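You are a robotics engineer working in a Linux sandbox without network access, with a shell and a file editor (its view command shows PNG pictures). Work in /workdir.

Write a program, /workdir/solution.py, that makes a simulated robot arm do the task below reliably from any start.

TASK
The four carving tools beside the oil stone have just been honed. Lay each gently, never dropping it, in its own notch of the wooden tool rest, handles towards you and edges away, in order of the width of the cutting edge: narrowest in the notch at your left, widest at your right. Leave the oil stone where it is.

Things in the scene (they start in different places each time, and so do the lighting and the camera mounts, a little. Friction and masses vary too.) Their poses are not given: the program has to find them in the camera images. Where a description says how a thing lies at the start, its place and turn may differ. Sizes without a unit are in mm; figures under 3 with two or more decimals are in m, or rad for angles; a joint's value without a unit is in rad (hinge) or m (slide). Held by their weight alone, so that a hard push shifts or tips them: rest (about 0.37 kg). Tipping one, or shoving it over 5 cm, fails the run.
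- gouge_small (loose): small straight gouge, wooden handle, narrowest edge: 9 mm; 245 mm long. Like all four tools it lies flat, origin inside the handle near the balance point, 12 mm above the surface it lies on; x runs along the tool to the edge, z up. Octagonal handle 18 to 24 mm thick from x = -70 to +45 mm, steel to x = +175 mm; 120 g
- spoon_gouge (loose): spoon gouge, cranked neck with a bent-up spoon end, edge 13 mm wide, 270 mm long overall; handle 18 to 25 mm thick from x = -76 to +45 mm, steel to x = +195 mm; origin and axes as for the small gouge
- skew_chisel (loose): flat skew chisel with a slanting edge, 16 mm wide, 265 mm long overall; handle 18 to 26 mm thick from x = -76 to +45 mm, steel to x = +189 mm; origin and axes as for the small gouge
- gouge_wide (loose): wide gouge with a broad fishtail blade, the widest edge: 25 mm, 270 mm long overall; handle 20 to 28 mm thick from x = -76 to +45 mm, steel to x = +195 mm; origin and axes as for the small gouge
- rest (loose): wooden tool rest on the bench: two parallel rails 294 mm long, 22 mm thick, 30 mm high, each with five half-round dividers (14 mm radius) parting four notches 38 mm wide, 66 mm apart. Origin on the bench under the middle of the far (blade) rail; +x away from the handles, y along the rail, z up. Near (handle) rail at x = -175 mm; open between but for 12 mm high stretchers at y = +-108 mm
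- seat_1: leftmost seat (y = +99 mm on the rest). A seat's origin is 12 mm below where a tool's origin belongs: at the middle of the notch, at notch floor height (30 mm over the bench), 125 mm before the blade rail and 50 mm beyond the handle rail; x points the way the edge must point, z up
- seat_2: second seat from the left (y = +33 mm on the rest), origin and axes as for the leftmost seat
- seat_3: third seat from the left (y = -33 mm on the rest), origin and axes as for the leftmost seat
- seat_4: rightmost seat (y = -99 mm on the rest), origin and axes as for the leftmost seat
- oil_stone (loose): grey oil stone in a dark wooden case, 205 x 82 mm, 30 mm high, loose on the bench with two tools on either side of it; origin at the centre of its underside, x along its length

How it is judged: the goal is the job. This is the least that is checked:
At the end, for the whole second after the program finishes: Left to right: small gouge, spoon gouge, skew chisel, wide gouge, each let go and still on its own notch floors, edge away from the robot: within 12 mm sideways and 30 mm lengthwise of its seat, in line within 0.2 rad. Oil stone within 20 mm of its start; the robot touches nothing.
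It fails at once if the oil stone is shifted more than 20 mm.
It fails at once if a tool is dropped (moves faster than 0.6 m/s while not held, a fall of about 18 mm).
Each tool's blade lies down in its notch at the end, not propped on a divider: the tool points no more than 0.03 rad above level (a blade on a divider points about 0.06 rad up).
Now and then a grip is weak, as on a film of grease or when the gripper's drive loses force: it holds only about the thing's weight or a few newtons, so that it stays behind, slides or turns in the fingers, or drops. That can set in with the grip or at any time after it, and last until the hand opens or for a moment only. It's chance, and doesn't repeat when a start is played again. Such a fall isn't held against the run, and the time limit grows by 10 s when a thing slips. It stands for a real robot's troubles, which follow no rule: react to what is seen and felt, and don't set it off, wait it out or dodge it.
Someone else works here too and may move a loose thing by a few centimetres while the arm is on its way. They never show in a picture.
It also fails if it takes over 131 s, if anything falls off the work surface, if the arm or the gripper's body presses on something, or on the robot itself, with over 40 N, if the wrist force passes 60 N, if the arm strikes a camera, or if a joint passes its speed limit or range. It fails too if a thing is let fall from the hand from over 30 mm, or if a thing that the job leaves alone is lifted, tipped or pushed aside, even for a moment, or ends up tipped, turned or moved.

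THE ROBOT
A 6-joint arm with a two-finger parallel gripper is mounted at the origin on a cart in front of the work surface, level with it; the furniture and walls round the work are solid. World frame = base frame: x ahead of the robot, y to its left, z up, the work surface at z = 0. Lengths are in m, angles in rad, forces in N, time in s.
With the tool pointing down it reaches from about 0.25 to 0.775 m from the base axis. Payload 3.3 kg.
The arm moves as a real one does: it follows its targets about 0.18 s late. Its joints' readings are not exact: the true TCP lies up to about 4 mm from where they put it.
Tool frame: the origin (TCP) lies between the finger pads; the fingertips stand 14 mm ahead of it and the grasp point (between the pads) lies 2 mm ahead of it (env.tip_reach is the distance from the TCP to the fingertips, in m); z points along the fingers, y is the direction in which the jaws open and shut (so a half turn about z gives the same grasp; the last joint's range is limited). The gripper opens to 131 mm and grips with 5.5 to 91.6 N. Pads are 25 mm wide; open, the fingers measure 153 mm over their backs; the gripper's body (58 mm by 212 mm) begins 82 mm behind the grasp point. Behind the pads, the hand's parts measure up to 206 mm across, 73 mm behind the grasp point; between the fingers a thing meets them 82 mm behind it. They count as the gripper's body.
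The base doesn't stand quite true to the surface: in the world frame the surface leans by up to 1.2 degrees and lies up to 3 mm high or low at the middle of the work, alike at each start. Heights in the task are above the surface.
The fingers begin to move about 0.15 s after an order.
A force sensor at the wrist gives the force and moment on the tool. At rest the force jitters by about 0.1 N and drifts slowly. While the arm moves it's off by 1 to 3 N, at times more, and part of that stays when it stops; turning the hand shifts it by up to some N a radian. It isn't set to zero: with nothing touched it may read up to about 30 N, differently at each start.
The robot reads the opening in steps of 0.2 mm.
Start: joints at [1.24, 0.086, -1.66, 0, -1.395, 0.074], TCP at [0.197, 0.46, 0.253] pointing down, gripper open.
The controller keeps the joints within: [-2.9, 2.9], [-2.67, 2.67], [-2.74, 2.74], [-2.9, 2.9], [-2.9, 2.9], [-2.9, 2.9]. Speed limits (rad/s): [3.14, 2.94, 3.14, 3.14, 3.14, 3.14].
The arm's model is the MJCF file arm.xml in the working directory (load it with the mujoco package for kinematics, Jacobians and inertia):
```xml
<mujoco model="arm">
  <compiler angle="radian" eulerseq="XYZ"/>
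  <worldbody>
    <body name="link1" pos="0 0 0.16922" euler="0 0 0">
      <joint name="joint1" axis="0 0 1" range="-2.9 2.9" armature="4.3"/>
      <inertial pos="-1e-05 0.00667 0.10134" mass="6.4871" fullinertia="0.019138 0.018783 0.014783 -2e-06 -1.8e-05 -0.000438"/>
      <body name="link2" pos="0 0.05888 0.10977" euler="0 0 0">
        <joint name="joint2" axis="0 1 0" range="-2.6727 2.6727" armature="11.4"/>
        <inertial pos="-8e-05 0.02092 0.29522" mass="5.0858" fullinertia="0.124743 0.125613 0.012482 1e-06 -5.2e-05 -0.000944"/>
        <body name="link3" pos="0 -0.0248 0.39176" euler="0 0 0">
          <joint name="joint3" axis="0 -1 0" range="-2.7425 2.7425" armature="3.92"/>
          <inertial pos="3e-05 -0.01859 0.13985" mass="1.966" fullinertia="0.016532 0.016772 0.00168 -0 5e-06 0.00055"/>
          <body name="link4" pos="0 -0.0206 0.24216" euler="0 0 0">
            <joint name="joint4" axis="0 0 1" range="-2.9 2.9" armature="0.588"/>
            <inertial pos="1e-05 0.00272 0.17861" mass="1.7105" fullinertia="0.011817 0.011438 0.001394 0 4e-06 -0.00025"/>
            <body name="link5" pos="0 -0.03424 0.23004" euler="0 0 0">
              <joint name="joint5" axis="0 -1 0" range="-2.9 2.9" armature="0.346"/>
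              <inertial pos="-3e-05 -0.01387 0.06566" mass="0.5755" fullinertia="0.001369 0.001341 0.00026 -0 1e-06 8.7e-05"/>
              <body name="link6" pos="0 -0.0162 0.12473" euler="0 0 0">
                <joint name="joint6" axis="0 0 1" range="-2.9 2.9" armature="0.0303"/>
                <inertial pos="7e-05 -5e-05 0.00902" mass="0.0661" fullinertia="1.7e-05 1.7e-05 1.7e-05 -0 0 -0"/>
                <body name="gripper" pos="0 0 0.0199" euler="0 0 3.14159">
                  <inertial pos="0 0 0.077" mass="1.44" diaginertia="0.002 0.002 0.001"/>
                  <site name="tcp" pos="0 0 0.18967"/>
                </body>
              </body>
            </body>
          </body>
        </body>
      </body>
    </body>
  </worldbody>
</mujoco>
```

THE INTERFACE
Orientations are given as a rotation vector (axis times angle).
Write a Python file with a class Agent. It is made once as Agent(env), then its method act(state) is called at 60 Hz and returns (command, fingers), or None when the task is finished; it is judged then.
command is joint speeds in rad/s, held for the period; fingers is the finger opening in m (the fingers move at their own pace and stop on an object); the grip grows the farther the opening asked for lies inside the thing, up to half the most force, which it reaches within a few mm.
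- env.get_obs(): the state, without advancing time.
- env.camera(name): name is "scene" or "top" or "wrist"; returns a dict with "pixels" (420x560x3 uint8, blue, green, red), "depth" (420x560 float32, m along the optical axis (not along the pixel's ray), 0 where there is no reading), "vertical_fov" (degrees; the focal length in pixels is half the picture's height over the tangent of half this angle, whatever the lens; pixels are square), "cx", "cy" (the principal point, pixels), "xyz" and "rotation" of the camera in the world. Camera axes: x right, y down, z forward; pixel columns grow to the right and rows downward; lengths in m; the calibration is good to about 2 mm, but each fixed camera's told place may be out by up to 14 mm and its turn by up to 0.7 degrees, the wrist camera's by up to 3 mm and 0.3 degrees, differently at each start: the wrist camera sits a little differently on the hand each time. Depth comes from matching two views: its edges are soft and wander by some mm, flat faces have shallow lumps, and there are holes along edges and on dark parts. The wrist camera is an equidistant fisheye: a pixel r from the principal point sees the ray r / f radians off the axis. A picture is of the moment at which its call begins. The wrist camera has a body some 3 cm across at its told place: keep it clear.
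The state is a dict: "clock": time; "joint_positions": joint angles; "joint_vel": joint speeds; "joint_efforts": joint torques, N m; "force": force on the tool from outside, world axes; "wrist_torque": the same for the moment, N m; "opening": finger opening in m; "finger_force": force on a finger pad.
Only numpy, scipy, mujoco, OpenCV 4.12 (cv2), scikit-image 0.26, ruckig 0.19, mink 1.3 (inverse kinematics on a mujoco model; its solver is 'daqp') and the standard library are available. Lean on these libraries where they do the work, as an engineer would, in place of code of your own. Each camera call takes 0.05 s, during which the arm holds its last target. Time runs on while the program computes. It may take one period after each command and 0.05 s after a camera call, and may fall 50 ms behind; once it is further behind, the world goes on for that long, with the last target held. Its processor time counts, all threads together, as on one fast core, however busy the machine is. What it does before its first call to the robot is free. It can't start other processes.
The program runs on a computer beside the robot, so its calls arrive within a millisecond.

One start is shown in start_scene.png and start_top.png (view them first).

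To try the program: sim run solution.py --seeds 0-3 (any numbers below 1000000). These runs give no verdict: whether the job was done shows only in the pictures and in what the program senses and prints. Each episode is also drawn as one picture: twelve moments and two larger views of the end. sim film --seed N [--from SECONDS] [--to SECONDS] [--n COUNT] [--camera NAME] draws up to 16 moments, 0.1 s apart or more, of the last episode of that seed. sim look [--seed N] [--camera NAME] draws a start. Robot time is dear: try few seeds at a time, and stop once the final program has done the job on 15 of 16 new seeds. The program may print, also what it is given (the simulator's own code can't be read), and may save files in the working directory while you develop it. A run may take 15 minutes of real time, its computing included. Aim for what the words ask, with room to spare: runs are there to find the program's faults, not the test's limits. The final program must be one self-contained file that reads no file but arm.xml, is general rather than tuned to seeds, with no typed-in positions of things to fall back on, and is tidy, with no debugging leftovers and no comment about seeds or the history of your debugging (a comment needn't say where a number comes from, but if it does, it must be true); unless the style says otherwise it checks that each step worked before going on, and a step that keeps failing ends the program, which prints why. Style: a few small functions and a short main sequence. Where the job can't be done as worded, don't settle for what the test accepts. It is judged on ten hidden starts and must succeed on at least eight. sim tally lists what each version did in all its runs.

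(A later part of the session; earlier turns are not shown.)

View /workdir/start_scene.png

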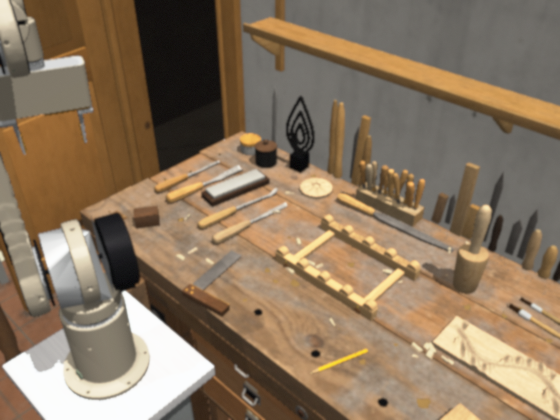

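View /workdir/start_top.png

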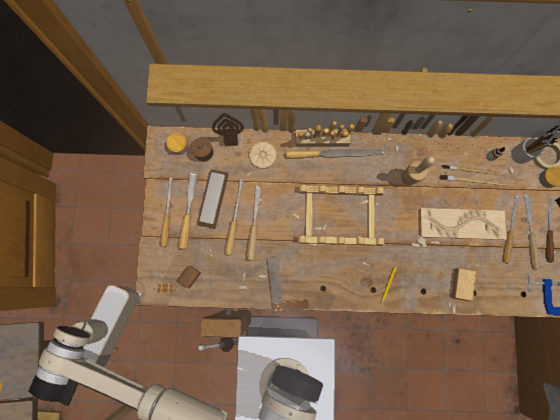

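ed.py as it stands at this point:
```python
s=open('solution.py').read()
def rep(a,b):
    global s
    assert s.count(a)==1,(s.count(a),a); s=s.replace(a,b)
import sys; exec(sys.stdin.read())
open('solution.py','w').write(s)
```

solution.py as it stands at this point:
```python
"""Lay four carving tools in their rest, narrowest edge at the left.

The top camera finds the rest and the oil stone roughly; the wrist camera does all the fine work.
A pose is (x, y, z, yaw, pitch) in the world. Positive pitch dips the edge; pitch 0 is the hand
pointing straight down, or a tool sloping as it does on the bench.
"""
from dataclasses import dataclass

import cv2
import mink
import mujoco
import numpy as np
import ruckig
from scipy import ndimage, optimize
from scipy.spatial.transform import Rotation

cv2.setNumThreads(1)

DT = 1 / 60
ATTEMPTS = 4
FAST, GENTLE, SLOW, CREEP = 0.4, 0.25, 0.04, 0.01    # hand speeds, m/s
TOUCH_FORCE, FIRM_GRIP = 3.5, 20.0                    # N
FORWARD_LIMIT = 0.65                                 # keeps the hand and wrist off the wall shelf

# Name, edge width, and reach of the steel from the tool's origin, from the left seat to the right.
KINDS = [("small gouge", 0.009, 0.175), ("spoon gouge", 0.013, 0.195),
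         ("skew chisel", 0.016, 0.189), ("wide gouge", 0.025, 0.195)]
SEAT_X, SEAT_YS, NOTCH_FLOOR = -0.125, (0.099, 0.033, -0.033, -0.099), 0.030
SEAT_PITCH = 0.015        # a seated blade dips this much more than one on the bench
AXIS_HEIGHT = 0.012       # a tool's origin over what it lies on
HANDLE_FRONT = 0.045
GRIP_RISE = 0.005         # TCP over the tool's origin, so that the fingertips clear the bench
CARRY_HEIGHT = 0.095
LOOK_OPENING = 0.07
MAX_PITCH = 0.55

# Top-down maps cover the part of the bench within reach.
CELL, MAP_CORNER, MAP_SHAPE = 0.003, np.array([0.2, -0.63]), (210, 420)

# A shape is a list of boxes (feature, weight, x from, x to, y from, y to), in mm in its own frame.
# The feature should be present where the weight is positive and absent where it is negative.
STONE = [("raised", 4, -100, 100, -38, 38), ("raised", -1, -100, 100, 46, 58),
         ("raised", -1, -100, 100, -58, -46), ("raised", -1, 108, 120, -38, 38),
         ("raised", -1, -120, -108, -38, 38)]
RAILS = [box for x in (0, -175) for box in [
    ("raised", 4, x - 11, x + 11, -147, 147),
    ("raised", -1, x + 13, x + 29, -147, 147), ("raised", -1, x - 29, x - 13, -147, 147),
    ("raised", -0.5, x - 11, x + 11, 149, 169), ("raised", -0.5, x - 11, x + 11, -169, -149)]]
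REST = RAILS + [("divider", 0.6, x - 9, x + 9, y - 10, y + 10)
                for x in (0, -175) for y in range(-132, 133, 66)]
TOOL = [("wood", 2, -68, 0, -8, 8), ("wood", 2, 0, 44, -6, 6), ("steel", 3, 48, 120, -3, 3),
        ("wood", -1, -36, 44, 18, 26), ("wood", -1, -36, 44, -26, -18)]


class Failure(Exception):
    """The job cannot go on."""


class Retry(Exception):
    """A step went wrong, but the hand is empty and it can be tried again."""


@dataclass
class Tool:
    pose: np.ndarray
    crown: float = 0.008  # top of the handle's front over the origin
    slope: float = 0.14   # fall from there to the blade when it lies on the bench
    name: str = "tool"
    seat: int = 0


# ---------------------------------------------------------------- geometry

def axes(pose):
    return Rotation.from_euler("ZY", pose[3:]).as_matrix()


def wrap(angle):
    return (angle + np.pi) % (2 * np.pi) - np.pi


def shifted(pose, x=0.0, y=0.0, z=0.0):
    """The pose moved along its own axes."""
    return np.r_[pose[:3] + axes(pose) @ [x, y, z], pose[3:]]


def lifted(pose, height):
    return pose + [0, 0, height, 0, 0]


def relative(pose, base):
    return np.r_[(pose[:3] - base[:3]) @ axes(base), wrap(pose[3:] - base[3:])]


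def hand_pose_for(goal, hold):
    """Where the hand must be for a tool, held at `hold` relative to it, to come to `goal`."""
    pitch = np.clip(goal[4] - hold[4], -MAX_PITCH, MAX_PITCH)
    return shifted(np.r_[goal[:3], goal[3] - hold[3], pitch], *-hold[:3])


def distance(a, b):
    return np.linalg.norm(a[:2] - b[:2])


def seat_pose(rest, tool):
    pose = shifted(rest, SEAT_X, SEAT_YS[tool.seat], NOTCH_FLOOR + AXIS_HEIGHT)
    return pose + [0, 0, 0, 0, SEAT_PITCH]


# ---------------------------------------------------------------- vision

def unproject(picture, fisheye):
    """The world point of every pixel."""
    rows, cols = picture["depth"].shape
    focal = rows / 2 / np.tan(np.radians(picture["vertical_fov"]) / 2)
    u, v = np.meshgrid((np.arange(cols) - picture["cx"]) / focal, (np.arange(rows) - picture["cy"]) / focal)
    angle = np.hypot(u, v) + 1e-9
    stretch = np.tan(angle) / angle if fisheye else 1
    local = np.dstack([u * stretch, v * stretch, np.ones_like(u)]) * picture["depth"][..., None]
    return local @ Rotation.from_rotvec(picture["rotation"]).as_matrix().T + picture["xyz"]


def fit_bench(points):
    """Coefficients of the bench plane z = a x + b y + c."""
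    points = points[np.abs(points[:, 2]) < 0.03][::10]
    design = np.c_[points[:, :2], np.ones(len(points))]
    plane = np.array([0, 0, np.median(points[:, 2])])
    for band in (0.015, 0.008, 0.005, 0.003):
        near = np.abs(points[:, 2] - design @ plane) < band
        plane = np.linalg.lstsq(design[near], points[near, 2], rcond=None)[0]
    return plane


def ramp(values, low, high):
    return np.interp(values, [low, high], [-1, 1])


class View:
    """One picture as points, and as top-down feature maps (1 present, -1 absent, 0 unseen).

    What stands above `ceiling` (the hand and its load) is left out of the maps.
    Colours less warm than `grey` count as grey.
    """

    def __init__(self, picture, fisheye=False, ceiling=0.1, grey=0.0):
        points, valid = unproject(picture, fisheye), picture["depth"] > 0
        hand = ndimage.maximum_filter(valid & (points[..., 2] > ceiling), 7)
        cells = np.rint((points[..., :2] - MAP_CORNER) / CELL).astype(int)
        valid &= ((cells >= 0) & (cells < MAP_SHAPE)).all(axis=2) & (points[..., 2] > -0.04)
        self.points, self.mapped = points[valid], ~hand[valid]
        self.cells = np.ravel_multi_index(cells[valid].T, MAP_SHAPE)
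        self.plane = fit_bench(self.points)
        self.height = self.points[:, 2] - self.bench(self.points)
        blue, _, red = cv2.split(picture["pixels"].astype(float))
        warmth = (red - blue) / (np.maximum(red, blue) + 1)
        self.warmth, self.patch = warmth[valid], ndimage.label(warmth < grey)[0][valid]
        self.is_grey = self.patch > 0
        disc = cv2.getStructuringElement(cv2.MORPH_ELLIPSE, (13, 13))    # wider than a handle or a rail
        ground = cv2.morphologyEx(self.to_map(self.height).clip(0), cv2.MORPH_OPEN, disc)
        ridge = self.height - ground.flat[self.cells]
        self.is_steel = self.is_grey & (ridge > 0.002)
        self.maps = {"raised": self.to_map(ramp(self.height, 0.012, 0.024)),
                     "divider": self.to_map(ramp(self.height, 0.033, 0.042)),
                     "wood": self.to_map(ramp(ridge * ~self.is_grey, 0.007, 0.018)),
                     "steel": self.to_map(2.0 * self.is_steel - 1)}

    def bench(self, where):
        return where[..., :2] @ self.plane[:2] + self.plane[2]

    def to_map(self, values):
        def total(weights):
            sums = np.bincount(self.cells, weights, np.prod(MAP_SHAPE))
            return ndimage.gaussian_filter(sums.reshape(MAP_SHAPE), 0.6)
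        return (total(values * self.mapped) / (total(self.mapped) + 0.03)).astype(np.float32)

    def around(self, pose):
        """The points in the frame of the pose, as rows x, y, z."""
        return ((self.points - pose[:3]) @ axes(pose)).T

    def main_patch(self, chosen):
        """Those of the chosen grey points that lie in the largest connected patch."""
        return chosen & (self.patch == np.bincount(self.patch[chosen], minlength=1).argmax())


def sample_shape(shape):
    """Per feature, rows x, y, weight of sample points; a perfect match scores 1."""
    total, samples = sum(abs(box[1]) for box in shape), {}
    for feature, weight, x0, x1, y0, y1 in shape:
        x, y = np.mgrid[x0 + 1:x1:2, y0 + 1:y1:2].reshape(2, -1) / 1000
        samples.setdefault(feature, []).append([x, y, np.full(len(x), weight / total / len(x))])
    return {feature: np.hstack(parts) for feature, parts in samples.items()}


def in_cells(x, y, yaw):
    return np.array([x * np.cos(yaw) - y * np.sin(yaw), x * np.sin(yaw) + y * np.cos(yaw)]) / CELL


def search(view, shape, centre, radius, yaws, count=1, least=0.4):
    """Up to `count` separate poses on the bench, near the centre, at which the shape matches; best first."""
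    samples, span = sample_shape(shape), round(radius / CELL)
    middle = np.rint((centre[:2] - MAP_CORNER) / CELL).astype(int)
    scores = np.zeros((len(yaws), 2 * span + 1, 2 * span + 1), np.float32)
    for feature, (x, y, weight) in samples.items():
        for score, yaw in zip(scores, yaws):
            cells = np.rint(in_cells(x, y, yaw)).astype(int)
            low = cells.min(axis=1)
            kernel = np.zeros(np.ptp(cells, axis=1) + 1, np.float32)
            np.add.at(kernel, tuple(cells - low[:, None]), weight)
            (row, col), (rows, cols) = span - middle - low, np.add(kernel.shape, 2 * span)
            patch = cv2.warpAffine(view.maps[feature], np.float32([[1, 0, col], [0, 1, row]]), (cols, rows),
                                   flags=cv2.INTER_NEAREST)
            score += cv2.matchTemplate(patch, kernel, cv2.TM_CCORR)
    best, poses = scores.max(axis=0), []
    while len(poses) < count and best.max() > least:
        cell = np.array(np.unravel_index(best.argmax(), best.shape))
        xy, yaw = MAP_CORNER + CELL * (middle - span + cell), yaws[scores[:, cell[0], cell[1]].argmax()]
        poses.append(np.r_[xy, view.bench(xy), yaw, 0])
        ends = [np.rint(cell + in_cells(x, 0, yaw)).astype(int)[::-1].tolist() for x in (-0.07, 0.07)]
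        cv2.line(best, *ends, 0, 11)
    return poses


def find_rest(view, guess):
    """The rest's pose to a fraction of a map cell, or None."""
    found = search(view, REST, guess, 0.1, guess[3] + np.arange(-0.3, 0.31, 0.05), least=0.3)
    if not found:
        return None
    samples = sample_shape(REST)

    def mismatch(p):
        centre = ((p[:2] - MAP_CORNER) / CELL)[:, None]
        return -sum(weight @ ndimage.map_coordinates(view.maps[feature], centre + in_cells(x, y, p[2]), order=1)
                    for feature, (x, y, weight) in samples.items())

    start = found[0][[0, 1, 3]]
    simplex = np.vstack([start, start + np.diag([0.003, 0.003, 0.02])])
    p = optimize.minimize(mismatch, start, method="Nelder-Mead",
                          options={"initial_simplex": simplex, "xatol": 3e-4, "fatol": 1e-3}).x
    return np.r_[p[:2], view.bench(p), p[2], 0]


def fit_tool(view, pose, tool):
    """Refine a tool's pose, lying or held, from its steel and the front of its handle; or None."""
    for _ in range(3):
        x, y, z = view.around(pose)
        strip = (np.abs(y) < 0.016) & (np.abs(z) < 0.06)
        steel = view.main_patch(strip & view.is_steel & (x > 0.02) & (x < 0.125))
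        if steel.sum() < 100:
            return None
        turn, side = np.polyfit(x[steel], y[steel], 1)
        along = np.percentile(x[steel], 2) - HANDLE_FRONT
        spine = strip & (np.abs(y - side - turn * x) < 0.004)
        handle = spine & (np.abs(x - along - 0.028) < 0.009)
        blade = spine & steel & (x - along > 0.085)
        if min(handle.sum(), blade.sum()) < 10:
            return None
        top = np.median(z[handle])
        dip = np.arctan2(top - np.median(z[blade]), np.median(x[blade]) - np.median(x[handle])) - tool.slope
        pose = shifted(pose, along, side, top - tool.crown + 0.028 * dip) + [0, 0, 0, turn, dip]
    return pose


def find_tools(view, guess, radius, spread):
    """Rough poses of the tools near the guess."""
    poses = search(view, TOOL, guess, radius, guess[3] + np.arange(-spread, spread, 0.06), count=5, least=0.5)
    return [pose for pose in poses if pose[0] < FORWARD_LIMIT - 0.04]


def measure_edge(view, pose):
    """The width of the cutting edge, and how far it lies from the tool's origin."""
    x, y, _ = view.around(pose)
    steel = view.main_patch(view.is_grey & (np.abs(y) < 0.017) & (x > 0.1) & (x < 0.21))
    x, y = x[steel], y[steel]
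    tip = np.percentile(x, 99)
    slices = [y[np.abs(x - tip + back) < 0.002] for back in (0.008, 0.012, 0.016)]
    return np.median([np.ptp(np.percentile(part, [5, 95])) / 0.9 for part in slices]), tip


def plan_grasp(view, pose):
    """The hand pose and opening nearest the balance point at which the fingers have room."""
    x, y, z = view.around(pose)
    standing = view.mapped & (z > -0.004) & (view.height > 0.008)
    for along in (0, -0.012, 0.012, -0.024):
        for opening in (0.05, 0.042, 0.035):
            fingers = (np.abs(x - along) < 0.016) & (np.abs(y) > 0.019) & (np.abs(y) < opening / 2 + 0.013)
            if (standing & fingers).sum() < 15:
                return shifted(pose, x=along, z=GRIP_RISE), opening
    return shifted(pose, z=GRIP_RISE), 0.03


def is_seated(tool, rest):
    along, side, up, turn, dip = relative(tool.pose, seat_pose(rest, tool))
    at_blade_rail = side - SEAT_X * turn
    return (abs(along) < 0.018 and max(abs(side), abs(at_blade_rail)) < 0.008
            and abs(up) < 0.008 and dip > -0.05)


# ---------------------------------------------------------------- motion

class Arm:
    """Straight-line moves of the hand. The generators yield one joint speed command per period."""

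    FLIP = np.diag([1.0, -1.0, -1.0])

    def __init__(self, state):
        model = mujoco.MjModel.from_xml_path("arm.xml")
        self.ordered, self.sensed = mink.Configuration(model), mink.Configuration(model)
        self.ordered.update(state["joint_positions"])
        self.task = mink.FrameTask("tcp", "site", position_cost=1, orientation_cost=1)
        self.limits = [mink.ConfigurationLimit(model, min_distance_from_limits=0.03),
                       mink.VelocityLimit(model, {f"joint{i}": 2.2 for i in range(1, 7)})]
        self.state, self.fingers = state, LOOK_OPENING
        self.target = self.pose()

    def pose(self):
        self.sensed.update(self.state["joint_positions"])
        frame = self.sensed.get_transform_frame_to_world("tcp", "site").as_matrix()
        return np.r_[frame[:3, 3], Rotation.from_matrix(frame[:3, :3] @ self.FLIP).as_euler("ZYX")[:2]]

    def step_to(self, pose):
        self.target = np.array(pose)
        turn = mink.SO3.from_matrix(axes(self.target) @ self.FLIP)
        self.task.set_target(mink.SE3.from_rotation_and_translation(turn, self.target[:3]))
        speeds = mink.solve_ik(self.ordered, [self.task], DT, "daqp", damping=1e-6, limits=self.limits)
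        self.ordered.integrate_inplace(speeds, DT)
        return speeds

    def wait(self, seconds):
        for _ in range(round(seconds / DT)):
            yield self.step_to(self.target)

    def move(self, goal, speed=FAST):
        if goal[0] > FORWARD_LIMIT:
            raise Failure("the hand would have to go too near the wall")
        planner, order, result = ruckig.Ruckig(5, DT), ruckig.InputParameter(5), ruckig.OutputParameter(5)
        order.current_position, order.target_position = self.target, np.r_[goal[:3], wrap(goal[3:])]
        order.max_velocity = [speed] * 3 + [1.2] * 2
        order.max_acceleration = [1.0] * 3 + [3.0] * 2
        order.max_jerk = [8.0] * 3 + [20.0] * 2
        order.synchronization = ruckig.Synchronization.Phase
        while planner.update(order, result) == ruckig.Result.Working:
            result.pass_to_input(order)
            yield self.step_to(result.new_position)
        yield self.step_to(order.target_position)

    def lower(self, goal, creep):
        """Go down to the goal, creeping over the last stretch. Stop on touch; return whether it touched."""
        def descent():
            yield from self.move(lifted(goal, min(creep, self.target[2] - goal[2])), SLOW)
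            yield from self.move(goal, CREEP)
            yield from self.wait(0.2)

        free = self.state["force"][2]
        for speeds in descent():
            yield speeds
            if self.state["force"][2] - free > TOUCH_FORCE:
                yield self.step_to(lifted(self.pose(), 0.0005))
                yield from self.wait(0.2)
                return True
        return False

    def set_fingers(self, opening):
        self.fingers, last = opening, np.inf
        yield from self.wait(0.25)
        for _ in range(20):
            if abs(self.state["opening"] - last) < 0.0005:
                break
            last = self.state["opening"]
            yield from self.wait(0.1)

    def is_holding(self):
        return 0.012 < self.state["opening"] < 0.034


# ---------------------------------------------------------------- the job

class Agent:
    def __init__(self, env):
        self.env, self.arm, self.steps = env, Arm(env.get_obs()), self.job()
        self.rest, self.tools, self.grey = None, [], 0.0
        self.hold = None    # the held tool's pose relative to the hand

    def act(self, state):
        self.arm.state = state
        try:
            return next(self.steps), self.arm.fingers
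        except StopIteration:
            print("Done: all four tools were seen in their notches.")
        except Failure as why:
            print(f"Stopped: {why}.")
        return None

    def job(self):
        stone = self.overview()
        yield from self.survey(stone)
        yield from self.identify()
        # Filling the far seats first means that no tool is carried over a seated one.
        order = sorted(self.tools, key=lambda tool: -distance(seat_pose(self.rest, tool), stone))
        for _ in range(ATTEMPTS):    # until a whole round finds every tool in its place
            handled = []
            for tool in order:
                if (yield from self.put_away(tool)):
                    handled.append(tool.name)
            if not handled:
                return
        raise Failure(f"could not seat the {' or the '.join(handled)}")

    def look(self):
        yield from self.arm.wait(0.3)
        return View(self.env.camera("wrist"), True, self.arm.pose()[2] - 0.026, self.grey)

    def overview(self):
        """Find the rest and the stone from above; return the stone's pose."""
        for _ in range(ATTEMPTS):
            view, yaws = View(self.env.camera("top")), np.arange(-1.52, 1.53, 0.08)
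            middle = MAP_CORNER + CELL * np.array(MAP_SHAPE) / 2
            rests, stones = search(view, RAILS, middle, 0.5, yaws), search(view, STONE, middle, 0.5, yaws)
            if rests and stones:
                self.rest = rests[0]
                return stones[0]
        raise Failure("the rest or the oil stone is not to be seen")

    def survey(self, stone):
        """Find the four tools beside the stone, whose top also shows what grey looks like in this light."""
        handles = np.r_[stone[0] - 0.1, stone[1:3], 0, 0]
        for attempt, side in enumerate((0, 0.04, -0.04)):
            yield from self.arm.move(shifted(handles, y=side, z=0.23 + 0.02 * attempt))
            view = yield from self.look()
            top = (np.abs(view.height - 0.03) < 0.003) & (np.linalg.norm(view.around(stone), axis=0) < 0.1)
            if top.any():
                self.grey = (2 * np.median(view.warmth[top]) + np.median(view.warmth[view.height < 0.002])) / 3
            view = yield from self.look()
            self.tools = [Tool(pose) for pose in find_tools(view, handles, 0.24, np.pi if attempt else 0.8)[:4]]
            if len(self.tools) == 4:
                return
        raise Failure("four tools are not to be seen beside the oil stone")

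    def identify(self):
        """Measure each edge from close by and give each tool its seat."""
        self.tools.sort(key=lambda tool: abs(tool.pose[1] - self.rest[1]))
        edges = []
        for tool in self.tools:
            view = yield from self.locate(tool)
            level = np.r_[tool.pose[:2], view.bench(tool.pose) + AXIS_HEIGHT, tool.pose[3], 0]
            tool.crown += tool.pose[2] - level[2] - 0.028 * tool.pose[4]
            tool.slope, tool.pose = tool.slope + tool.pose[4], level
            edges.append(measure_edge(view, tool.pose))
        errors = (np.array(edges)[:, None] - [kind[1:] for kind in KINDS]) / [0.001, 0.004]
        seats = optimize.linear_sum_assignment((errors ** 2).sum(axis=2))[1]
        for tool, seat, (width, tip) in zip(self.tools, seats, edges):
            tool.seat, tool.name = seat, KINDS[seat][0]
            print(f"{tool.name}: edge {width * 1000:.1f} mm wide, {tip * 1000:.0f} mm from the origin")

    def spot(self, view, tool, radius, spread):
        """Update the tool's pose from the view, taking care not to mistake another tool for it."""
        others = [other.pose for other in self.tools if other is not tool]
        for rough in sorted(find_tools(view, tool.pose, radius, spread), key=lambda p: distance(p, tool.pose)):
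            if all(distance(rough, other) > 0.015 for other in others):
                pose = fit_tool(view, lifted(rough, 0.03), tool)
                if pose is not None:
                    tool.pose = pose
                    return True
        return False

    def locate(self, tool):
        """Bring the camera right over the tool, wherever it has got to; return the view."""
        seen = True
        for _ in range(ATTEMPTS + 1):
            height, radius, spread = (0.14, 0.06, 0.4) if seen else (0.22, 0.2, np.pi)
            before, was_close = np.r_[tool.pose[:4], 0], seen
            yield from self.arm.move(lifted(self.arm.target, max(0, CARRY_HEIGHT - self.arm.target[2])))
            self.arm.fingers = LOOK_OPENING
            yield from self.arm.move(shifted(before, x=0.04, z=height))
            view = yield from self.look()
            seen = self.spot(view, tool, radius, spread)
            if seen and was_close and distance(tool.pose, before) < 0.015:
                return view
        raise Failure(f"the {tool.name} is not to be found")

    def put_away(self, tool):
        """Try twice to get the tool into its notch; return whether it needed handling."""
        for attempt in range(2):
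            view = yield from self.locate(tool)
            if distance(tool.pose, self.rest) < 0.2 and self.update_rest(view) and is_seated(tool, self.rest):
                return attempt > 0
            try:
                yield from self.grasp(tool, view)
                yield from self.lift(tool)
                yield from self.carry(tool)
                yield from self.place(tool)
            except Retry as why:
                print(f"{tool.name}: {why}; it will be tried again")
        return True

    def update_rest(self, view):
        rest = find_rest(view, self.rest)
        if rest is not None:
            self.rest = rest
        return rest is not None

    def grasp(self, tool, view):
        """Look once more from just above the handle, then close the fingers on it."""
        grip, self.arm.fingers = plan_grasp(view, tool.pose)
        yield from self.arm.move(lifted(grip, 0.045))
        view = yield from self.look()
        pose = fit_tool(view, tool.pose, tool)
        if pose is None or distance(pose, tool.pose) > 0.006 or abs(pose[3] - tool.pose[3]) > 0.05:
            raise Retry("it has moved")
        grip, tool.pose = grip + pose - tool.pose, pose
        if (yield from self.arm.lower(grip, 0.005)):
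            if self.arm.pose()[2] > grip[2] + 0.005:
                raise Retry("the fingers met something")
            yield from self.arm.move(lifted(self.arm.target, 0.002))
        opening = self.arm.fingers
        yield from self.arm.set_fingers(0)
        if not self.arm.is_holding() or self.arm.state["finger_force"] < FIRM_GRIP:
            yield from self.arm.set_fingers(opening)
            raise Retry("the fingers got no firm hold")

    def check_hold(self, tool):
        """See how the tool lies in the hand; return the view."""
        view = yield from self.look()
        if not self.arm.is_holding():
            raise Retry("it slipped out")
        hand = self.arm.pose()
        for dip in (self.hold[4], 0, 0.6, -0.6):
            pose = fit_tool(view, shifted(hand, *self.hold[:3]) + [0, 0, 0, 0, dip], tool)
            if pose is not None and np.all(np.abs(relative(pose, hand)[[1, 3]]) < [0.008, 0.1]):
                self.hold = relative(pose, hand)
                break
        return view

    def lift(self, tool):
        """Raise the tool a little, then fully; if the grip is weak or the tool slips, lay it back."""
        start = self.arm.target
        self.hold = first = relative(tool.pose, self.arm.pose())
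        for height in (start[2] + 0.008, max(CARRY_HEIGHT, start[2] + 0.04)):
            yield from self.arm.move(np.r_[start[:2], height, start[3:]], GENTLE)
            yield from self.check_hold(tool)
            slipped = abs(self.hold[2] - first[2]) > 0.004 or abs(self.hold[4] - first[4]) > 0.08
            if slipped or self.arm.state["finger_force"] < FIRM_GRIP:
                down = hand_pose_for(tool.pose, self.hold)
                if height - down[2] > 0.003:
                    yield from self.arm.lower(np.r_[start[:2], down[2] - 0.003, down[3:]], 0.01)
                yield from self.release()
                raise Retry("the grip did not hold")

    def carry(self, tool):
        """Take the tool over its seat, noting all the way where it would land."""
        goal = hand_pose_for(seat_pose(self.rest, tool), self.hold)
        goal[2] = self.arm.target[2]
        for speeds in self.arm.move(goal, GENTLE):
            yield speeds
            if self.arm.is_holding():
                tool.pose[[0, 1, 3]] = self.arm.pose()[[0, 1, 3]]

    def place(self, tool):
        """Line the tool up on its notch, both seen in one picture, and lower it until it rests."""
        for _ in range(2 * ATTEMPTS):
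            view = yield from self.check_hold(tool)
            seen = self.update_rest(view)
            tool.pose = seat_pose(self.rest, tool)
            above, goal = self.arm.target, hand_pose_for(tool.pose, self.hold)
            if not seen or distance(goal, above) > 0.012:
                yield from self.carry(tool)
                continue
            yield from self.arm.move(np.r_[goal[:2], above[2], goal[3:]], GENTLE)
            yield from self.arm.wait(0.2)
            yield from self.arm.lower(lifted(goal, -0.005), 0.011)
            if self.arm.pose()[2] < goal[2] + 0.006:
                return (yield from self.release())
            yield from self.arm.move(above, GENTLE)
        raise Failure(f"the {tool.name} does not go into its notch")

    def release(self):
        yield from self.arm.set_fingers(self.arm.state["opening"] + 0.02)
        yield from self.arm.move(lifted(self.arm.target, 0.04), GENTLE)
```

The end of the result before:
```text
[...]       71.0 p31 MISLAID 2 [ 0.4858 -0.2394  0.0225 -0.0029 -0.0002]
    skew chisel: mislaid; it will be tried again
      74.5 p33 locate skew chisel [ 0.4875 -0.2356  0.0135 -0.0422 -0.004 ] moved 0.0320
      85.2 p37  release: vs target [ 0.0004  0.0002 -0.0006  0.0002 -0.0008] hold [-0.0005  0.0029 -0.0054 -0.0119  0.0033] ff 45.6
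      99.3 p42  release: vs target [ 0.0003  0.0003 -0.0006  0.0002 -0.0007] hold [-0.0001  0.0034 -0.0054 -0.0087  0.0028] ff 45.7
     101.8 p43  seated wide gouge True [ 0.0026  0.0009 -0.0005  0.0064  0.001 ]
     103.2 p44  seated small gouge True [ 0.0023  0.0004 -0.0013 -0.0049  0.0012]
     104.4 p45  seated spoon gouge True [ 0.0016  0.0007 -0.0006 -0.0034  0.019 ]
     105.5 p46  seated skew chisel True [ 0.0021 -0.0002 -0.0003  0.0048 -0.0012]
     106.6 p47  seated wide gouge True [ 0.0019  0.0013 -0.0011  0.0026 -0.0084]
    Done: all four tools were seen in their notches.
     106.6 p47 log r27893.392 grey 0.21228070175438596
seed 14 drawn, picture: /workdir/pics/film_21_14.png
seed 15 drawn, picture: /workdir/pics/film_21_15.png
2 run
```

```bash
cd /workdir; python ed.py <<'E'
a=s.index('    def identify(');b=s.index('    def spot(')
s=s[:a]+'''    def identify(self):
        """Measure each edge from close by and give each tool its seat."""
        self.tools.sort(key=lambda tool: abs(tool.pose[1] - self.rest[1]))
        for _ in range(2):
            edges = []
            for tool in self.tools:
                view = yield from self.locate(tool)
                tool.calibrate(view)
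                edges.append(measure_edge(view, tool.pose))
            seats = assign_seats(edges)
            if seats is not None:
                for tool, seat, (width, _) in zip(self.tools, seats, edges):
                    tool.seat, tool.name = seat, KINDS[seat][0]
                    print(f"{tool.name}: edge {width * 1000:.1f} mm wide")
                return
        raise Failure("the tools cannot be told apart")

'''+s[b:]
rep('''    seat: int = 0
''','''    seat: int = 0

    def calibrate(self, view):
        """Learn crown and slope from the pose just fitted, while the tool lies flat on the bench."""
        level = np.r_[self.pose[:2], view.bench(self.pose) + AXIS_HEIGHT, self.pose[3], 0]
        self.crown += self.pose[2] - level[2] - CROWN_X * self.pose[4]
        self.slope += self.pose[4]
        self.pose = level
''')
s=s.replace("x - along - 0.028","x - along - CROWN_X").replace("+ 0.028 * dip","+ CROWN_X * dip")
rep("HANDLE_FRONT = 0.045\n","HANDLE_FRONT = 0.045\nCROWN_X = 0.028           # where along a tool the top of its handle is measured\n")
rep("# top of the handle's front over the origin","# top of the handle at CROWN_X, over the origin")
rep('''def plan_grasp(''','''def assign_seats(edges):
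    """The seat for each measured edge, or None if another order fits nearly as well."""
    errors = np.abs(np.array(edges)[:, None] - [kind[1:] for kind in KINDS]) / [0.001, 0.004]
    cost = errors.clip(max=3).sum(axis=2)
    best, second = sorted((cost[range(4), order].sum(), order) for order in permutations(range(4)))[:2]
    return best[1] if second[0] - best[0] > 1 else None


def plan_grasp(''')
rep("from dataclasses import dataclass\n","from dataclasses import dataclass\nfrom itertools import permutations\n")
E
cat solution.py; awk 'length>120' solution.py
```

```text
"""Lay four carving tools in their rest, narrowest edge at the left.

The top camera finds the rest and the oil stone roughly; the wrist camera does all the fine work.
A pose is (x, y, z, yaw, pitch) in the world. Positive pitch dips the edge; pitch 0 is the hand
pointing straight down, or a tool sloping as it does on the bench.
"""
from dataclasses import dataclass
from itertools import permutations

import cv2
import mink
import mujoco
import numpy as np
import ruckig
from scipy import ndimage, optimize
from scipy.spatial.transform import Rotation

cv2.setNumThreads(1)

DT = 1 / 60
ATTEMPTS = 4
FAST, GENTLE, SLOW, CREEP = 0.4, 0.25, 0.04, 0.01    # hand speeds, m/s
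TOUCH_FORCE, FIRM_GRIP = 3.5, 20.0                    # N
FORWARD_LIMIT = 0.65                                 # keeps the hand and wrist off the wall shelf

# Name, edge width, and reach of the steel from the tool's origin, from the left seat to the right.
KINDS = [("small gouge", 0.009, 0.175), ("spoon gouge", 0.013, 0.195),
         ("skew chisel", 0.016, 0.189), ("wide gouge", 0.025, 0.195)]
SEAT_X, SEAT_YS, NOTCH_FLOOR = -0.125, (0.099, 0.033, -0.033, -0.099), 0.030
SEAT_PITCH = 0.015        # a seated blade dips this much more than one on the bench
AXIS_HEIGHT = 0.012       # a tool's origin over what it lies on
HANDLE_FRONT = 0.045
CROWN_X = 0.028           # where along a tool the top of its handle is measured
GRIP_RISE = 0.005         # TCP over the tool's origin, so that the fingertips clear the bench
CARRY_HEIGHT = 0.095
LOOK_OPENING = 0.07
MAX_PITCH = 0.55

# Top-down maps cover the part of the bench within reach.
CELL, MAP_CORNER, MAP_SHAPE = 0.003, np.array([0.2, -0.63]), (210, 420)

# A shape is a list of boxes (feature, weight, x from, x to, y from, y to), in mm in its own frame.
# The feature should be present where the weight is positive and absent where it is negative.
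STONE = [("raised", 4, -100, 100, -38, 38), ("raised", -1, -100, 100, 46, 58),
         ("raised", -1, -100, 100, -58, -46), ("raised", -1, 108, 120, -38, 38),
         ("raised", -1, -120, -108, -38, 38)]
RAILS = [box for x in (0, -175) for box in [
    ("raised", 4, x - 11, x + 11, -147, 147),
    ("raised", -1, x + 13, x + 29, -147, 147), ("raised", -1, x - 29, x - 13, -147, 147),
    ("raised", -0.5, x - 11, x + 11, 149, 169), ("raised", -0.5, x - 11, x + 11, -169, -149)]]
REST = RAILS + [("divider", 0.6, x - 9, x + 9, y - 10, y + 10)
                for x in (0, -175) for y in range(-132, 133, 66)]
TOOL = [("wood", 2, -68, 0, -8, 8), ("wood", 2, 0, 44, -6, 6), ("steel", 3, 48, 120, -3, 3),
        ("wood", -1, -36, 44, 18, 26), ("wood", -1, -36, 44, -26, -18)]


class Failure(Exception):
    """The job cannot go on."""


class Retry(Exception):
    """A step went wrong, but the hand is empty and it can be tried again."""


@dataclass
class Tool:
    pose: np.ndarray
    crown: float = 0.008  # top of the handle at CROWN_X, over the origin
    slope: float = 0.14   # fall from there to the blade when it lies on the bench
    name: str = "tool"
    seat: int = 0

    def calibrate(self, view):
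        """Learn crown and slope from the pose just fitted, while the tool lies flat on the bench."""
        level = np.r_[self.pose[:2], view.bench(self.pose) + AXIS_HEIGHT, self.pose[3], 0]
        self.crown += self.pose[2] - level[2] - CROWN_X * self.pose[4]
        self.slope += self.pose[4]
        self.pose = level


# ---------------------------------------------------------------- geometry

def axes(pose):
    return Rotation.from_euler("ZY", pose[3:]).as_matrix()


def wrap(angle):
    return (angle + np.pi) % (2 * np.pi) - np.pi


def shifted(pose, x=0.0, y=0.0, z=0.0):
    """The pose moved along its own axes."""
    return np.r_[pose[:3] + axes(pose) @ [x, y, z], pose[3:]]


def lifted(pose, height):
    return pose + [0, 0, height, 0, 0]


def relative(pose, base):
    return np.r_[(pose[:3] - base[:3]) @ axes(base), wrap(pose[3:] - base[3:])]


def hand_pose_for(goal, hold):
    """Where the hand must be for a tool, held at `hold` relative to it, to come to `goal`."""
    pitch = np.clip(goal[4] - hold[4], -MAX_PITCH, MAX_PITCH)
    return shifted(np.r_[goal[:3], goal[3] - hold[3], pitch], *-hold[:3])


def distance(a, b):
    return np.linalg.norm(a[:2] - b[:2])


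def seat_pose(rest, tool):
    pose = shifted(rest, SEAT_X, SEAT_YS[tool.seat], NOTCH_FLOOR + AXIS_HEIGHT)
    return pose + [0, 0, 0, 0, SEAT_PITCH]


# ---------------------------------------------------------------- vision

def unproject(picture, fisheye):
    """The world point of every pixel."""
    rows, cols = picture["depth"].shape
    focal = rows / 2 / np.tan(np.radians(picture["vertical_fov"]) / 2)
    u, v = np.meshgrid((np.arange(cols) - picture["cx"]) / focal, (np.arange(rows) - picture["cy"]) / focal)
    angle = np.hypot(u, v) + 1e-9
    stretch = np.tan(angle) / angle if fisheye else 1
    local = np.dstack([u * stretch, v * stretch, np.ones_like(u)]) * picture["depth"][..., None]
    return local @ Rotation.from_rotvec(picture["rotation"]).as_matrix().T + picture["xyz"]


def fit_bench(points):
    """Coefficients of the bench plane z = a x + b y + c."""
    points = points[np.abs(points[:, 2]) < 0.03][::10]
    design = np.c_[points[:, :2], np.ones(len(points))]
    plane = np.array([0, 0, np.median(points[:, 2])])
    for band in (0.015, 0.008, 0.005, 0.003):
        near = np.abs(points[:, 2] - design @ plane) < band
        plane = np.linalg.lstsq(design[near], points[near, 2], rcond=None)[0]
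    return plane


def ramp(values, low, high):
    return np.interp(values, [low, high], [-1, 1])


class View:
    """One picture as points, and as top-down feature maps (1 present, -1 absent, 0 unseen).

    What stands above `ceiling` (the hand and its load) is left out of the maps.
    Colours less warm than `grey` count as grey.
    """

    def __init__(self, picture, fisheye=False, ceiling=0.1, grey=0.0):
        points, valid = unproject(picture, fisheye), picture["depth"] > 0
        hand = ndimage.maximum_filter(valid & (points[..., 2] > ceiling), 7)
        cells = np.rint((points[..., :2] - MAP_CORNER) / CELL).astype(int)
        valid &= ((cells >= 0) & (cells < MAP_SHAPE)).all(axis=2) & (points[..., 2] > -0.04)
        self.points, self.mapped = points[valid], ~hand[valid]
        self.cells = np.ravel_multi_index(cells[valid].T, MAP_SHAPE)
        self.plane = fit_bench(self.points)
        self.height = self.points[:, 2] - self.bench(self.points)
        blue, _, red = cv2.split(picture["pixels"].astype(float))
        warmth = (red - blue) / (np.maximum(red, blue) + 1)
        self.warmth, self.patch = warmth[valid], ndimage.label(warmth < grey)[0][valid]
        self.is_grey = self.patch > 0
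        disc = cv2.getStructuringElement(cv2.MORPH_ELLIPSE, (13, 13))    # wider than a handle or a rail
        ground = cv2.morphologyEx(self.to_map(self.height).clip(0), cv2.MORPH_OPEN, disc)
        ridge = self.height - ground.flat[self.cells]
        self.is_steel = self.is_grey & (ridge > 0.002)
        self.maps = {"raised": self.to_map(ramp(self.height, 0.012, 0.024)),
                     "divider": self.to_map(ramp(self.height, 0.033, 0.042)),
                     "wood": self.to_map(ramp(ridge * ~self.is_grey, 0.007, 0.018)),
                     "steel": self.to_map(2.0 * self.is_steel - 1)}

    def bench(self, where):
        return where[..., :2] @ self.plane[:2] + self.plane[2]

    def to_map(self, values):
        def total(weights):
            sums = np.bincount(self.cells, weights, np.prod(MAP_SHAPE))
            return ndimage.gaussian_filter(sums.reshape(MAP_SHAPE), 0.6)
        return (total(values * self.mapped) / (total(self.mapped) + 0.03)).astype(np.float32)

    def around(self, pose):
        """The points in the frame of the pose, as rows x, y, z."""
        return ((self.points - pose[:3]) @ axes(pose)).T

    def main_patch(self, chosen):
        """Those of the chosen grey points that lie in the largest connected patch."""
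        return chosen & (self.patch == np.bincount(self.patch[chosen], minlength=1).argmax())


def sample_shape(shape):
    """Per feature, rows x, y, weight of sample points; a perfect match scores 1."""
    total, samples = sum(abs(box[1]) for box in shape), {}
    for feature, weight, x0, x1, y0, y1 in shape:
        x, y = np.mgrid[x0 + 1:x1:2, y0 + 1:y1:2].reshape(2, -1) / 1000
        samples.setdefault(feature, []).append([x, y, np.full(len(x), weight / total / len(x))])
    return {feature: np.hstack(parts) for feature, parts in samples.items()}


def in_cells(x, y, yaw):
    return np.array([x * np.cos(yaw) - y * np.sin(yaw), x * np.sin(yaw) + y * np.cos(yaw)]) / CELL


def search(view, shape, centre, radius, yaws, count=1, least=0.4):
    """Up to `count` separate poses on the bench, near the centre, at which the shape matches; best first."""
    samples, span = sample_shape(shape), round(radius / CELL)
    middle = np.rint((centre[:2] - MAP_CORNER) / CELL).astype(int)
    scores = np.zeros((len(yaws), 2 * span + 1, 2 * span + 1), np.float32)
    for feature, (x, y, weight) in samples.items():
        for score, yaw in zip(scores, yaws):
            cells = np.rint(in_cells(x, y, yaw)).astype(int)
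            low = cells.min(axis=1)
            kernel = np.zeros(np.ptp(cells, axis=1) + 1, np.float32)
            np.add.at(kernel, tuple(cells - low[:, None]), weight)
            (row, col), (rows, cols) = span - middle - low, np.add(kernel.shape, 2 * span)
            patch = cv2.warpAffine(view.maps[feature], np.float32([[1, 0, col], [0, 1, row]]), (cols, rows),
                                   flags=cv2.INTER_NEAREST)
            score += cv2.matchTemplate(patch, kernel, cv2.TM_CCORR)
    best, poses = scores.max(axis=0), []
    while len(poses) < count and best.max() > least:
        cell = np.array(np.unravel_index(best.argmax(), best.shape))
        xy, yaw = MAP_CORNER + CELL * (middle - span + cell), yaws[scores[:, cell[0], cell[1]].argmax()]
        poses.append(np.r_[xy, view.bench(xy), yaw, 0])
        ends = [np.rint(cell + in_cells(x, 0, yaw)).astype(int)[::-1].tolist() for x in (-0.07, 0.07)]
        cv2.line(best, *ends, 0, 11)
    return poses


def find_rest(view, guess):
    """The rest's pose to a fraction of a map cell, or None."""
    found = search(view, REST, guess, 0.1, guess[3] + np.arange(-0.3, 0.31, 0.05), least=0.3)
    if not found:
        return None
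    samples = sample_shape(REST)

    def mismatch(p):
        centre = ((p[:2] - MAP_CORNER) / CELL)[:, None]
        return -sum(weight @ ndimage.map_coordinates(view.maps[feature], centre + in_cells(x, y, p[2]), order=1)
                    for feature, (x, y, weight) in samples.items())

    start = found[0][[0, 1, 3]]
    simplex = np.vstack([start, start + np.diag([0.003, 0.003, 0.02])])
    p = optimize.minimize(mismatch, start, method="Nelder-Mead",
                          options={"initial_simplex": simplex, "xatol": 3e-4, "fatol": 1e-3}).x
    return np.r_[p[:2], view.bench(p), p[2], 0]


def fit_tool(view, pose, tool):
    """Refine a tool's pose, lying or held, from its steel and the front of its handle; or None."""
    for _ in range(3):
        x, y, z = view.around(pose)
        strip = (np.abs(y) < 0.016) & (np.abs(z) < 0.06)
        steel = view.main_patch(strip & view.is_steel & (x > 0.02) & (x < 0.125))
        if steel.sum() < 100:
            return None
        turn, side = np.polyfit(x[steel], y[steel], 1)
        along = np.percentile(x[steel], 2) - HANDLE_FRONT
        spine = strip & (np.abs(y - side - turn * x) < 0.004)
        handle = spine & (np.abs(x - along - CROWN_X) < 0.009)
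        blade = spine & steel & (x - along > 0.085)
        if min(handle.sum(), blade.sum()) < 10:
            return None
        top = np.median(z[handle])
        dip = np.arctan2(top - np.median(z[blade]), np.median(x[blade]) - np.median(x[handle])) - tool.slope
        pose = shifted(pose, along, side, top - tool.crown + CROWN_X * dip) + [0, 0, 0, turn, dip]
    return pose


def find_tools(view, guess, radius, spread):
    """Rough poses of the tools near the guess."""
    poses = search(view, TOOL, guess, radius, guess[3] + np.arange(-spread, spread, 0.06), count=5, least=0.5)
    return [pose for pose in poses if pose[0] < FORWARD_LIMIT - 0.04]


def measure_edge(view, pose):
    """The width of the cutting edge, and how far it lies from the tool's origin."""
    x, y, _ = view.around(pose)
    steel = view.main_patch(view.is_grey & (np.abs(y) < 0.017) & (x > 0.1) & (x < 0.21))
    x, y = x[steel], y[steel]
    tip = np.percentile(x, 99)
    slices = [y[np.abs(x - tip + back) < 0.002] for back in (0.008, 0.012, 0.016)]
    return np.median([np.ptp(np.percentile(part, [5, 95])) / 0.9 for part in slices]), tip


def assign_seats(edges):
    """The seat for each measured edge, or None if another order fits nearly as well."""
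    errors = np.abs(np.array(edges)[:, None] - [kind[1:] for kind in KINDS]) / [0.001, 0.004]
    cost = errors.clip(max=3).sum(axis=2)
    best, second = sorted((cost[range(4), order].sum(), order) for order in permutations(range(4)))[:2]
    return best[1] if second[0] - best[0] > 1 else None


def plan_grasp(view, pose):
    """The hand pose and opening nearest the balance point at which the fingers have room."""
    x, y, z = view.around(pose)
    standing = view.mapped & (z > -0.004) & (view.height > 0.008)
    for along in (0, -0.012, 0.012, -0.024):
        for opening in (0.05, 0.042, 0.035):
            fingers = (np.abs(x - along) < 0.016) & (np.abs(y) > 0.019) & (np.abs(y) < opening / 2 + 0.013)
            if (standing & fingers).sum() < 15:
                return shifted(pose, x=along, z=GRIP_RISE), opening
    return shifted(pose, z=GRIP_RISE), 0.03


def is_seated(tool, rest):
    along, side, up, turn, dip = relative(tool.pose, seat_pose(rest, tool))
    at_blade_rail = side - SEAT_X * turn
    return (abs(along) < 0.018 and max(abs(side), abs(at_blade_rail)) < 0.008
            and abs(up) < 0.008 and dip > -0.05)


# ---------------------------------------------------------------- motion

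class Arm:
    """Straight-line moves of the hand. The generators yield one joint speed command per period."""

    FLIP = np.diag([1.0, -1.0, -1.0])

    def __init__(self, state):
        model = mujoco.MjModel.from_xml_path("arm.xml")
        self.ordered, self.sensed = mink.Configuration(model), mink.Configuration(model)
        self.ordered.update(state["joint_positions"])
        self.task = mink.FrameTask("tcp", "site", position_cost=1, orientation_cost=1)
        self.limits = [mink.ConfigurationLimit(model, min_distance_from_limits=0.03),
                       mink.VelocityLimit(model, {f"joint{i}": 2.2 for i in range(1, 7)})]
        self.state, self.fingers = state, LOOK_OPENING
        self.target = self.pose()

    def pose(self):
        self.sensed.update(self.state["joint_positions"])
        frame = self.sensed.get_transform_frame_to_world("tcp", "site").as_matrix()
        return np.r_[frame[:3, 3], Rotation.from_matrix(frame[:3, :3] @ self.FLIP).as_euler("ZYX")[:2]]

    def step_to(self, pose):
        self.target = np.array(pose)
        turn = mink.SO3.from_matrix(axes(self.target) @ self.FLIP)
        self.task.set_target(mink.SE3.from_rotation_and_translation(turn, self.target[:3]))
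        speeds = mink.solve_ik(self.ordered, [self.task], DT, "daqp", damping=1e-6, limits=self.limits)
        self.ordered.integrate_inplace(speeds, DT)
        return speeds

    def wait(self, seconds):
        for _ in range(round(seconds / DT)):
            yield self.step_to(self.target)

    def move(self, goal, speed=FAST):
        if goal[0] > FORWARD_LIMIT:
            raise Failure("the hand would have to go too near the wall")
        planner, order, result = ruckig.Ruckig(5, DT), ruckig.InputParameter(5), ruckig.OutputParameter(5)
        order.current_position, order.target_position = self.target, np.r_[goal[:3], wrap(goal[3:])]
        order.max_velocity = [speed] * 3 + [1.2] * 2
        order.max_acceleration = [1.0] * 3 + [3.0] * 2
        order.max_jerk = [8.0] * 3 + [20.0] * 2
        order.synchronization = ruckig.Synchronization.Phase
        while planner.update(order, result) == ruckig.Result.Working:
            result.pass_to_input(order)
            yield self.step_to(result.new_position)
        yield self.step_to(order.target_position)

    def lower(self, goal, creep):
        """Go down to the goal, creeping over the last stretch. Stop on touch; return whether it touched."""
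        def descent():
            yield from self.move(lifted(goal, min(creep, self.target[2] - goal[2])), SLOW)
            yield from self.move(goal, CREEP)
            yield from self.wait(0.2)

        free = self.state["force"][2]
        for speeds in descent():
            yield speeds
            if self.state["force"][2] - free > TOUCH_FORCE:
                yield self.step_to(lifted(self.pose(), 0.0005))
                yield from self.wait(0.2)
                return True
        return False

    def set_fingers(self, opening):
        self.fingers, last = opening, np.inf
        yield from self.wait(0.25)
        for _ in range(20):
            if abs(self.state["opening"] - last) < 0.0005:
                break
            last = self.state["opening"]
            yield from self.wait(0.1)

    def is_holding(self):
        return 0.012 < self.state["opening"] < 0.034


# ---------------------------------------------------------------- the job

class Agent:
    def __init__(self, env):
        self.env, self.arm, self.steps = env, Arm(env.get_obs()), self.job()
        self.rest, self.tools, self.grey = None, [], 0.0
        self.hold = None    # the held tool's pose relative to the hand

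    def act(self, state):
        self.arm.state = state
        try:
            return next(self.steps), self.arm.fingers
        except StopIteration:
            print("Done: all four tools were seen in their notches.")
        except Failure as why:
            print(f"Stopped: {why}.")
        return None

    def job(self):
        stone = self.overview()
        yield from self.survey(stone)
        yield from self.identify()
        # Filling the far seats first means that no tool is carried over a seated one.
        order = sorted(self.tools, key=lambda tool: -distance(seat_pose(self.rest, tool), stone))
        for _ in range(ATTEMPTS):    # until a whole round finds every tool in its place
            handled = []
            for tool in order:
                if (yield from self.put_away(tool)):
                    handled.append(tool.name)
            if not handled:
                return
        raise Failure(f"could not seat the {' or the '.join(handled)}")

    def look(self):
        yield from self.arm.wait(0.3)
        return View(self.env.camera("wrist"), True, self.arm.pose()[2] - 0.026, self.grey)

    def overview(self):
        """Find the rest and the stone from above; return the stone's pose."""
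        for _ in range(ATTEMPTS):
            view, yaws = View(self.env.camera("top")), np.arange(-1.52, 1.53, 0.08)
            middle = MAP_CORNER + CELL * np.array(MAP_SHAPE) / 2
            rests, stones = search(view, RAILS, middle, 0.5, yaws), search(view, STONE, middle, 0.5, yaws)
            if rests and stones:
                self.rest = rests[0]
                return stones[0]
        raise Failure("the rest or the oil stone is not to be seen")

    def survey(self, stone):
        """Find the four tools beside the stone, whose top also shows what grey looks like in this light."""
        handles = np.r_[stone[0] - 0.1, stone[1:3], 0, 0]
        for attempt, side in enumerate((0, 0.04, -0.04)):
            yield from self.arm.move(shifted(handles, y=side, z=0.23 + 0.02 * attempt))
            view = yield from self.look()
            top = (np.abs(view.height - 0.03) < 0.003) & (np.linalg.norm(view.around(stone), axis=0) < 0.1)
            if top.any():
                self.grey = (2 * np.median(view.warmth[top]) + np.median(view.warmth[view.height < 0.002])) / 3
            view = yield from self.look()
            self.tools = [Tool(pose) for pose in find_tools(view, handles, 0.24, np.pi if attempt else 0.8)[:4]]
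            if len(self.tools) == 4:
                return
        raise Failure("four tools are not to be seen beside the oil stone")

    def identify(self):
        """Measure each edge from close by and give each tool its seat."""
        self.tools.sort(key=lambda tool: abs(tool.pose[1] - self.rest[1]))
        for _ in range(2):
            edges = []
            for tool in self.tools:
                view = yield from self.locate(tool)
                tool.calibrate(view)
                edges.append(measure_edge(view, tool.pose))
            seats = assign_seats(edges)
            if seats is not None:
                for tool, seat, (width, _) in zip(self.tools, seats, edges):
                    tool.seat, tool.name = seat, KINDS[seat][0]
                    print(f"{tool.name}: edge {width * 1000:.1f} mm wide")
                return
        raise Failure("the tools cannot be told apart")

    def spot(self, view, tool, radius, spread):
        """Update the tool's pose from the view, taking care not to mistake another tool for it."""
        others = [other.pose for other in self.tools if other is not tool]
        for rough in sorted(find_tools(view, tool.pose, radius, spread), key=lambda p: distance(p, tool.pose)):
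            if all(distance(rough, other) > 0.015 for other in others):
                pose = fit_tool(view, lifted(rough, 0.03), tool)
                if pose is not None:
                    tool.pose = pose
                    return True
        return False

    def locate(self, tool):
        """Bring the camera right over the tool, wherever it has got to; return the view."""
        seen = True
        for _ in range(ATTEMPTS + 1):
            height, radius, spread = (0.14, 0.06, 0.4) if seen else (0.22, 0.2, np.pi)
            before, was_close = np.r_[tool.pose[:4], 0], seen
            yield from self.arm.move(lifted(self.arm.target, max(0, CARRY_HEIGHT - self.arm.target[2])))
            self.arm.fingers = LOOK_OPENING
            yield from self.arm.move(shifted(before, x=0.04, z=height))
            view = yield from self.look()
            seen = self.spot(view, tool, radius, spread)
            if seen and was_close and distance(tool.pose, before) < 0.015:
                return view
        raise Failure(f"the {tool.name} is not to be found")

    def put_away(self, tool):
        """Try twice to get the tool into its notch; return whether it needed handling."""
        for attempt in range(2):
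            view = yield from self.locate(tool)
            if distance(tool.pose, self.rest) < 0.2 and self.update_rest(view) and is_seated(tool, self.rest):
                return attempt > 0
            try:
                yield from self.grasp(tool, view)
                yield from self.lift(tool)
                yield from self.carry(tool)
                yield from self.place(tool)
            except Retry as why:
                print(f"{tool.name}: {why}; it will be tried again")
        return True

    def update_rest(self, view):
        rest = find_rest(view, self.rest)
        if rest is not None:
            self.rest = rest
        return rest is not None

    def grasp(self, tool, view):
        """Look once more from just above the handle, then close the fingers on it."""
        grip, self.arm.fingers = plan_grasp(view, tool.pose)
        yield from self.arm.move(lifted(grip, 0.045))
        view = yield from self.look()
        pose = fit_tool(view, tool.pose, tool)
        if pose is None or distance(pose, tool.pose) > 0.006 or abs(pose[3] - tool.pose[3]) > 0.05:
            raise Retry("it has moved")
        grip, tool.pose = grip + pose - tool.pose, pose
        if (yield from self.arm.lower(grip, 0.005)):
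            if self.arm.pose()[2] > grip[2] + 0.005:
                raise Retry("the fingers met something")
            yield from self.arm.move(lifted(self.arm.target, 0.002))
        opening = self.arm.fingers
        yield from self.arm.set_fingers(0)
        if not self.arm.is_holding() or self.arm.state["finger_force"] < FIRM_GRIP:
            yield from self.arm.set_fingers(opening)
            raise Retry("the fingers got no firm hold")

    def check_hold(self, tool):
        """See how the tool lies in the hand; return the view."""
        view = yield from self.look()
        if not self.arm.is_holding():
            raise Retry("it slipped out")
        hand = self.arm.pose()
        for dip in (self.hold[4], 0, 0.6, -0.6):
            pose = fit_tool(view, shifted(hand, *self.hold[:3]) + [0, 0, 0, 0, dip], tool)
            if pose is not None and np.all(np.abs(relative(pose, hand)[[1, 3]]) < [0.008, 0.1]):
                self.hold = relative(pose, hand)
                break
        return view

    def lift(self, tool):
        """Raise the tool a little, then fully; if the grip is weak or the tool slips, lay it back."""
        start = self.arm.target
        self.hold = first = relative(tool.pose, self.arm.pose())
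        for height in (start[2] + 0.008, max(CARRY_HEIGHT, start[2] + 0.04)):
            yield from self.arm.move(np.r_[start[:2], height, start[3:]], GENTLE)
            yield from self.check_hold(tool)
            slipped = abs(self.hold[2] - first[2]) > 0.004 or abs(self.hold[4] - first[4]) > 0.08
            if slipped or self.arm.state["finger_force"] < FIRM_GRIP:
                down = hand_pose_for(tool.pose, self.hold)
                if height - down[2] > 0.003:
                    yield from self.arm.lower(np.r_[start[:2], down[2] - 0.003, down[3:]], 0.01)
                yield from self.release()
                raise Retry("the grip did not hold")

    def carry(self, tool):
        """Take the tool over its seat, noting all the way where it would land."""
        goal = hand_pose_for(seat_pose(self.rest, tool), self.hold)
        goal[2] = self.arm.target[2]
        for speeds in self.arm.move(goal, GENTLE):
            yield speeds
            if self.arm.is_holding():
                tool.pose[[0, 1, 3]] = self.arm.pose()[[0, 1, 3]]

    def place(self, tool):
        """Line the tool up on its notch, both seen in one picture, and lower it until it rests."""
        for _ in range(2 * ATTEMPTS):
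            view = yield from self.check_hold(tool)
            seen = self.update_rest(view)
            tool.pose = seat_pose(self.rest, tool)
            above, goal = self.arm.target, hand_pose_for(tool.pose, self.hold)
            if not seen or distance(goal, above) > 0.012:
                yield from self.carry(tool)
                continue
            yield from self.arm.move(np.r_[goal[:2], above[2], goal[3:]], GENTLE)
            yield from self.arm.wait(0.2)
            yield from self.arm.lower(lifted(goal, -0.005), 0.011)
            if self.arm.pose()[2] < goal[2] + 0.006:
                return (yield from self.release())
            yield from self.arm.move(above, GENTLE)
        raise Failure(f"the {tool.name} does not go into its notch")

    def release(self):
        yield from self.arm.set_fingers(self.arm.state["opening"] + 0.02)
        yield from self.arm.move(lifted(self.arm.target, 0.04), GENTLE)
```

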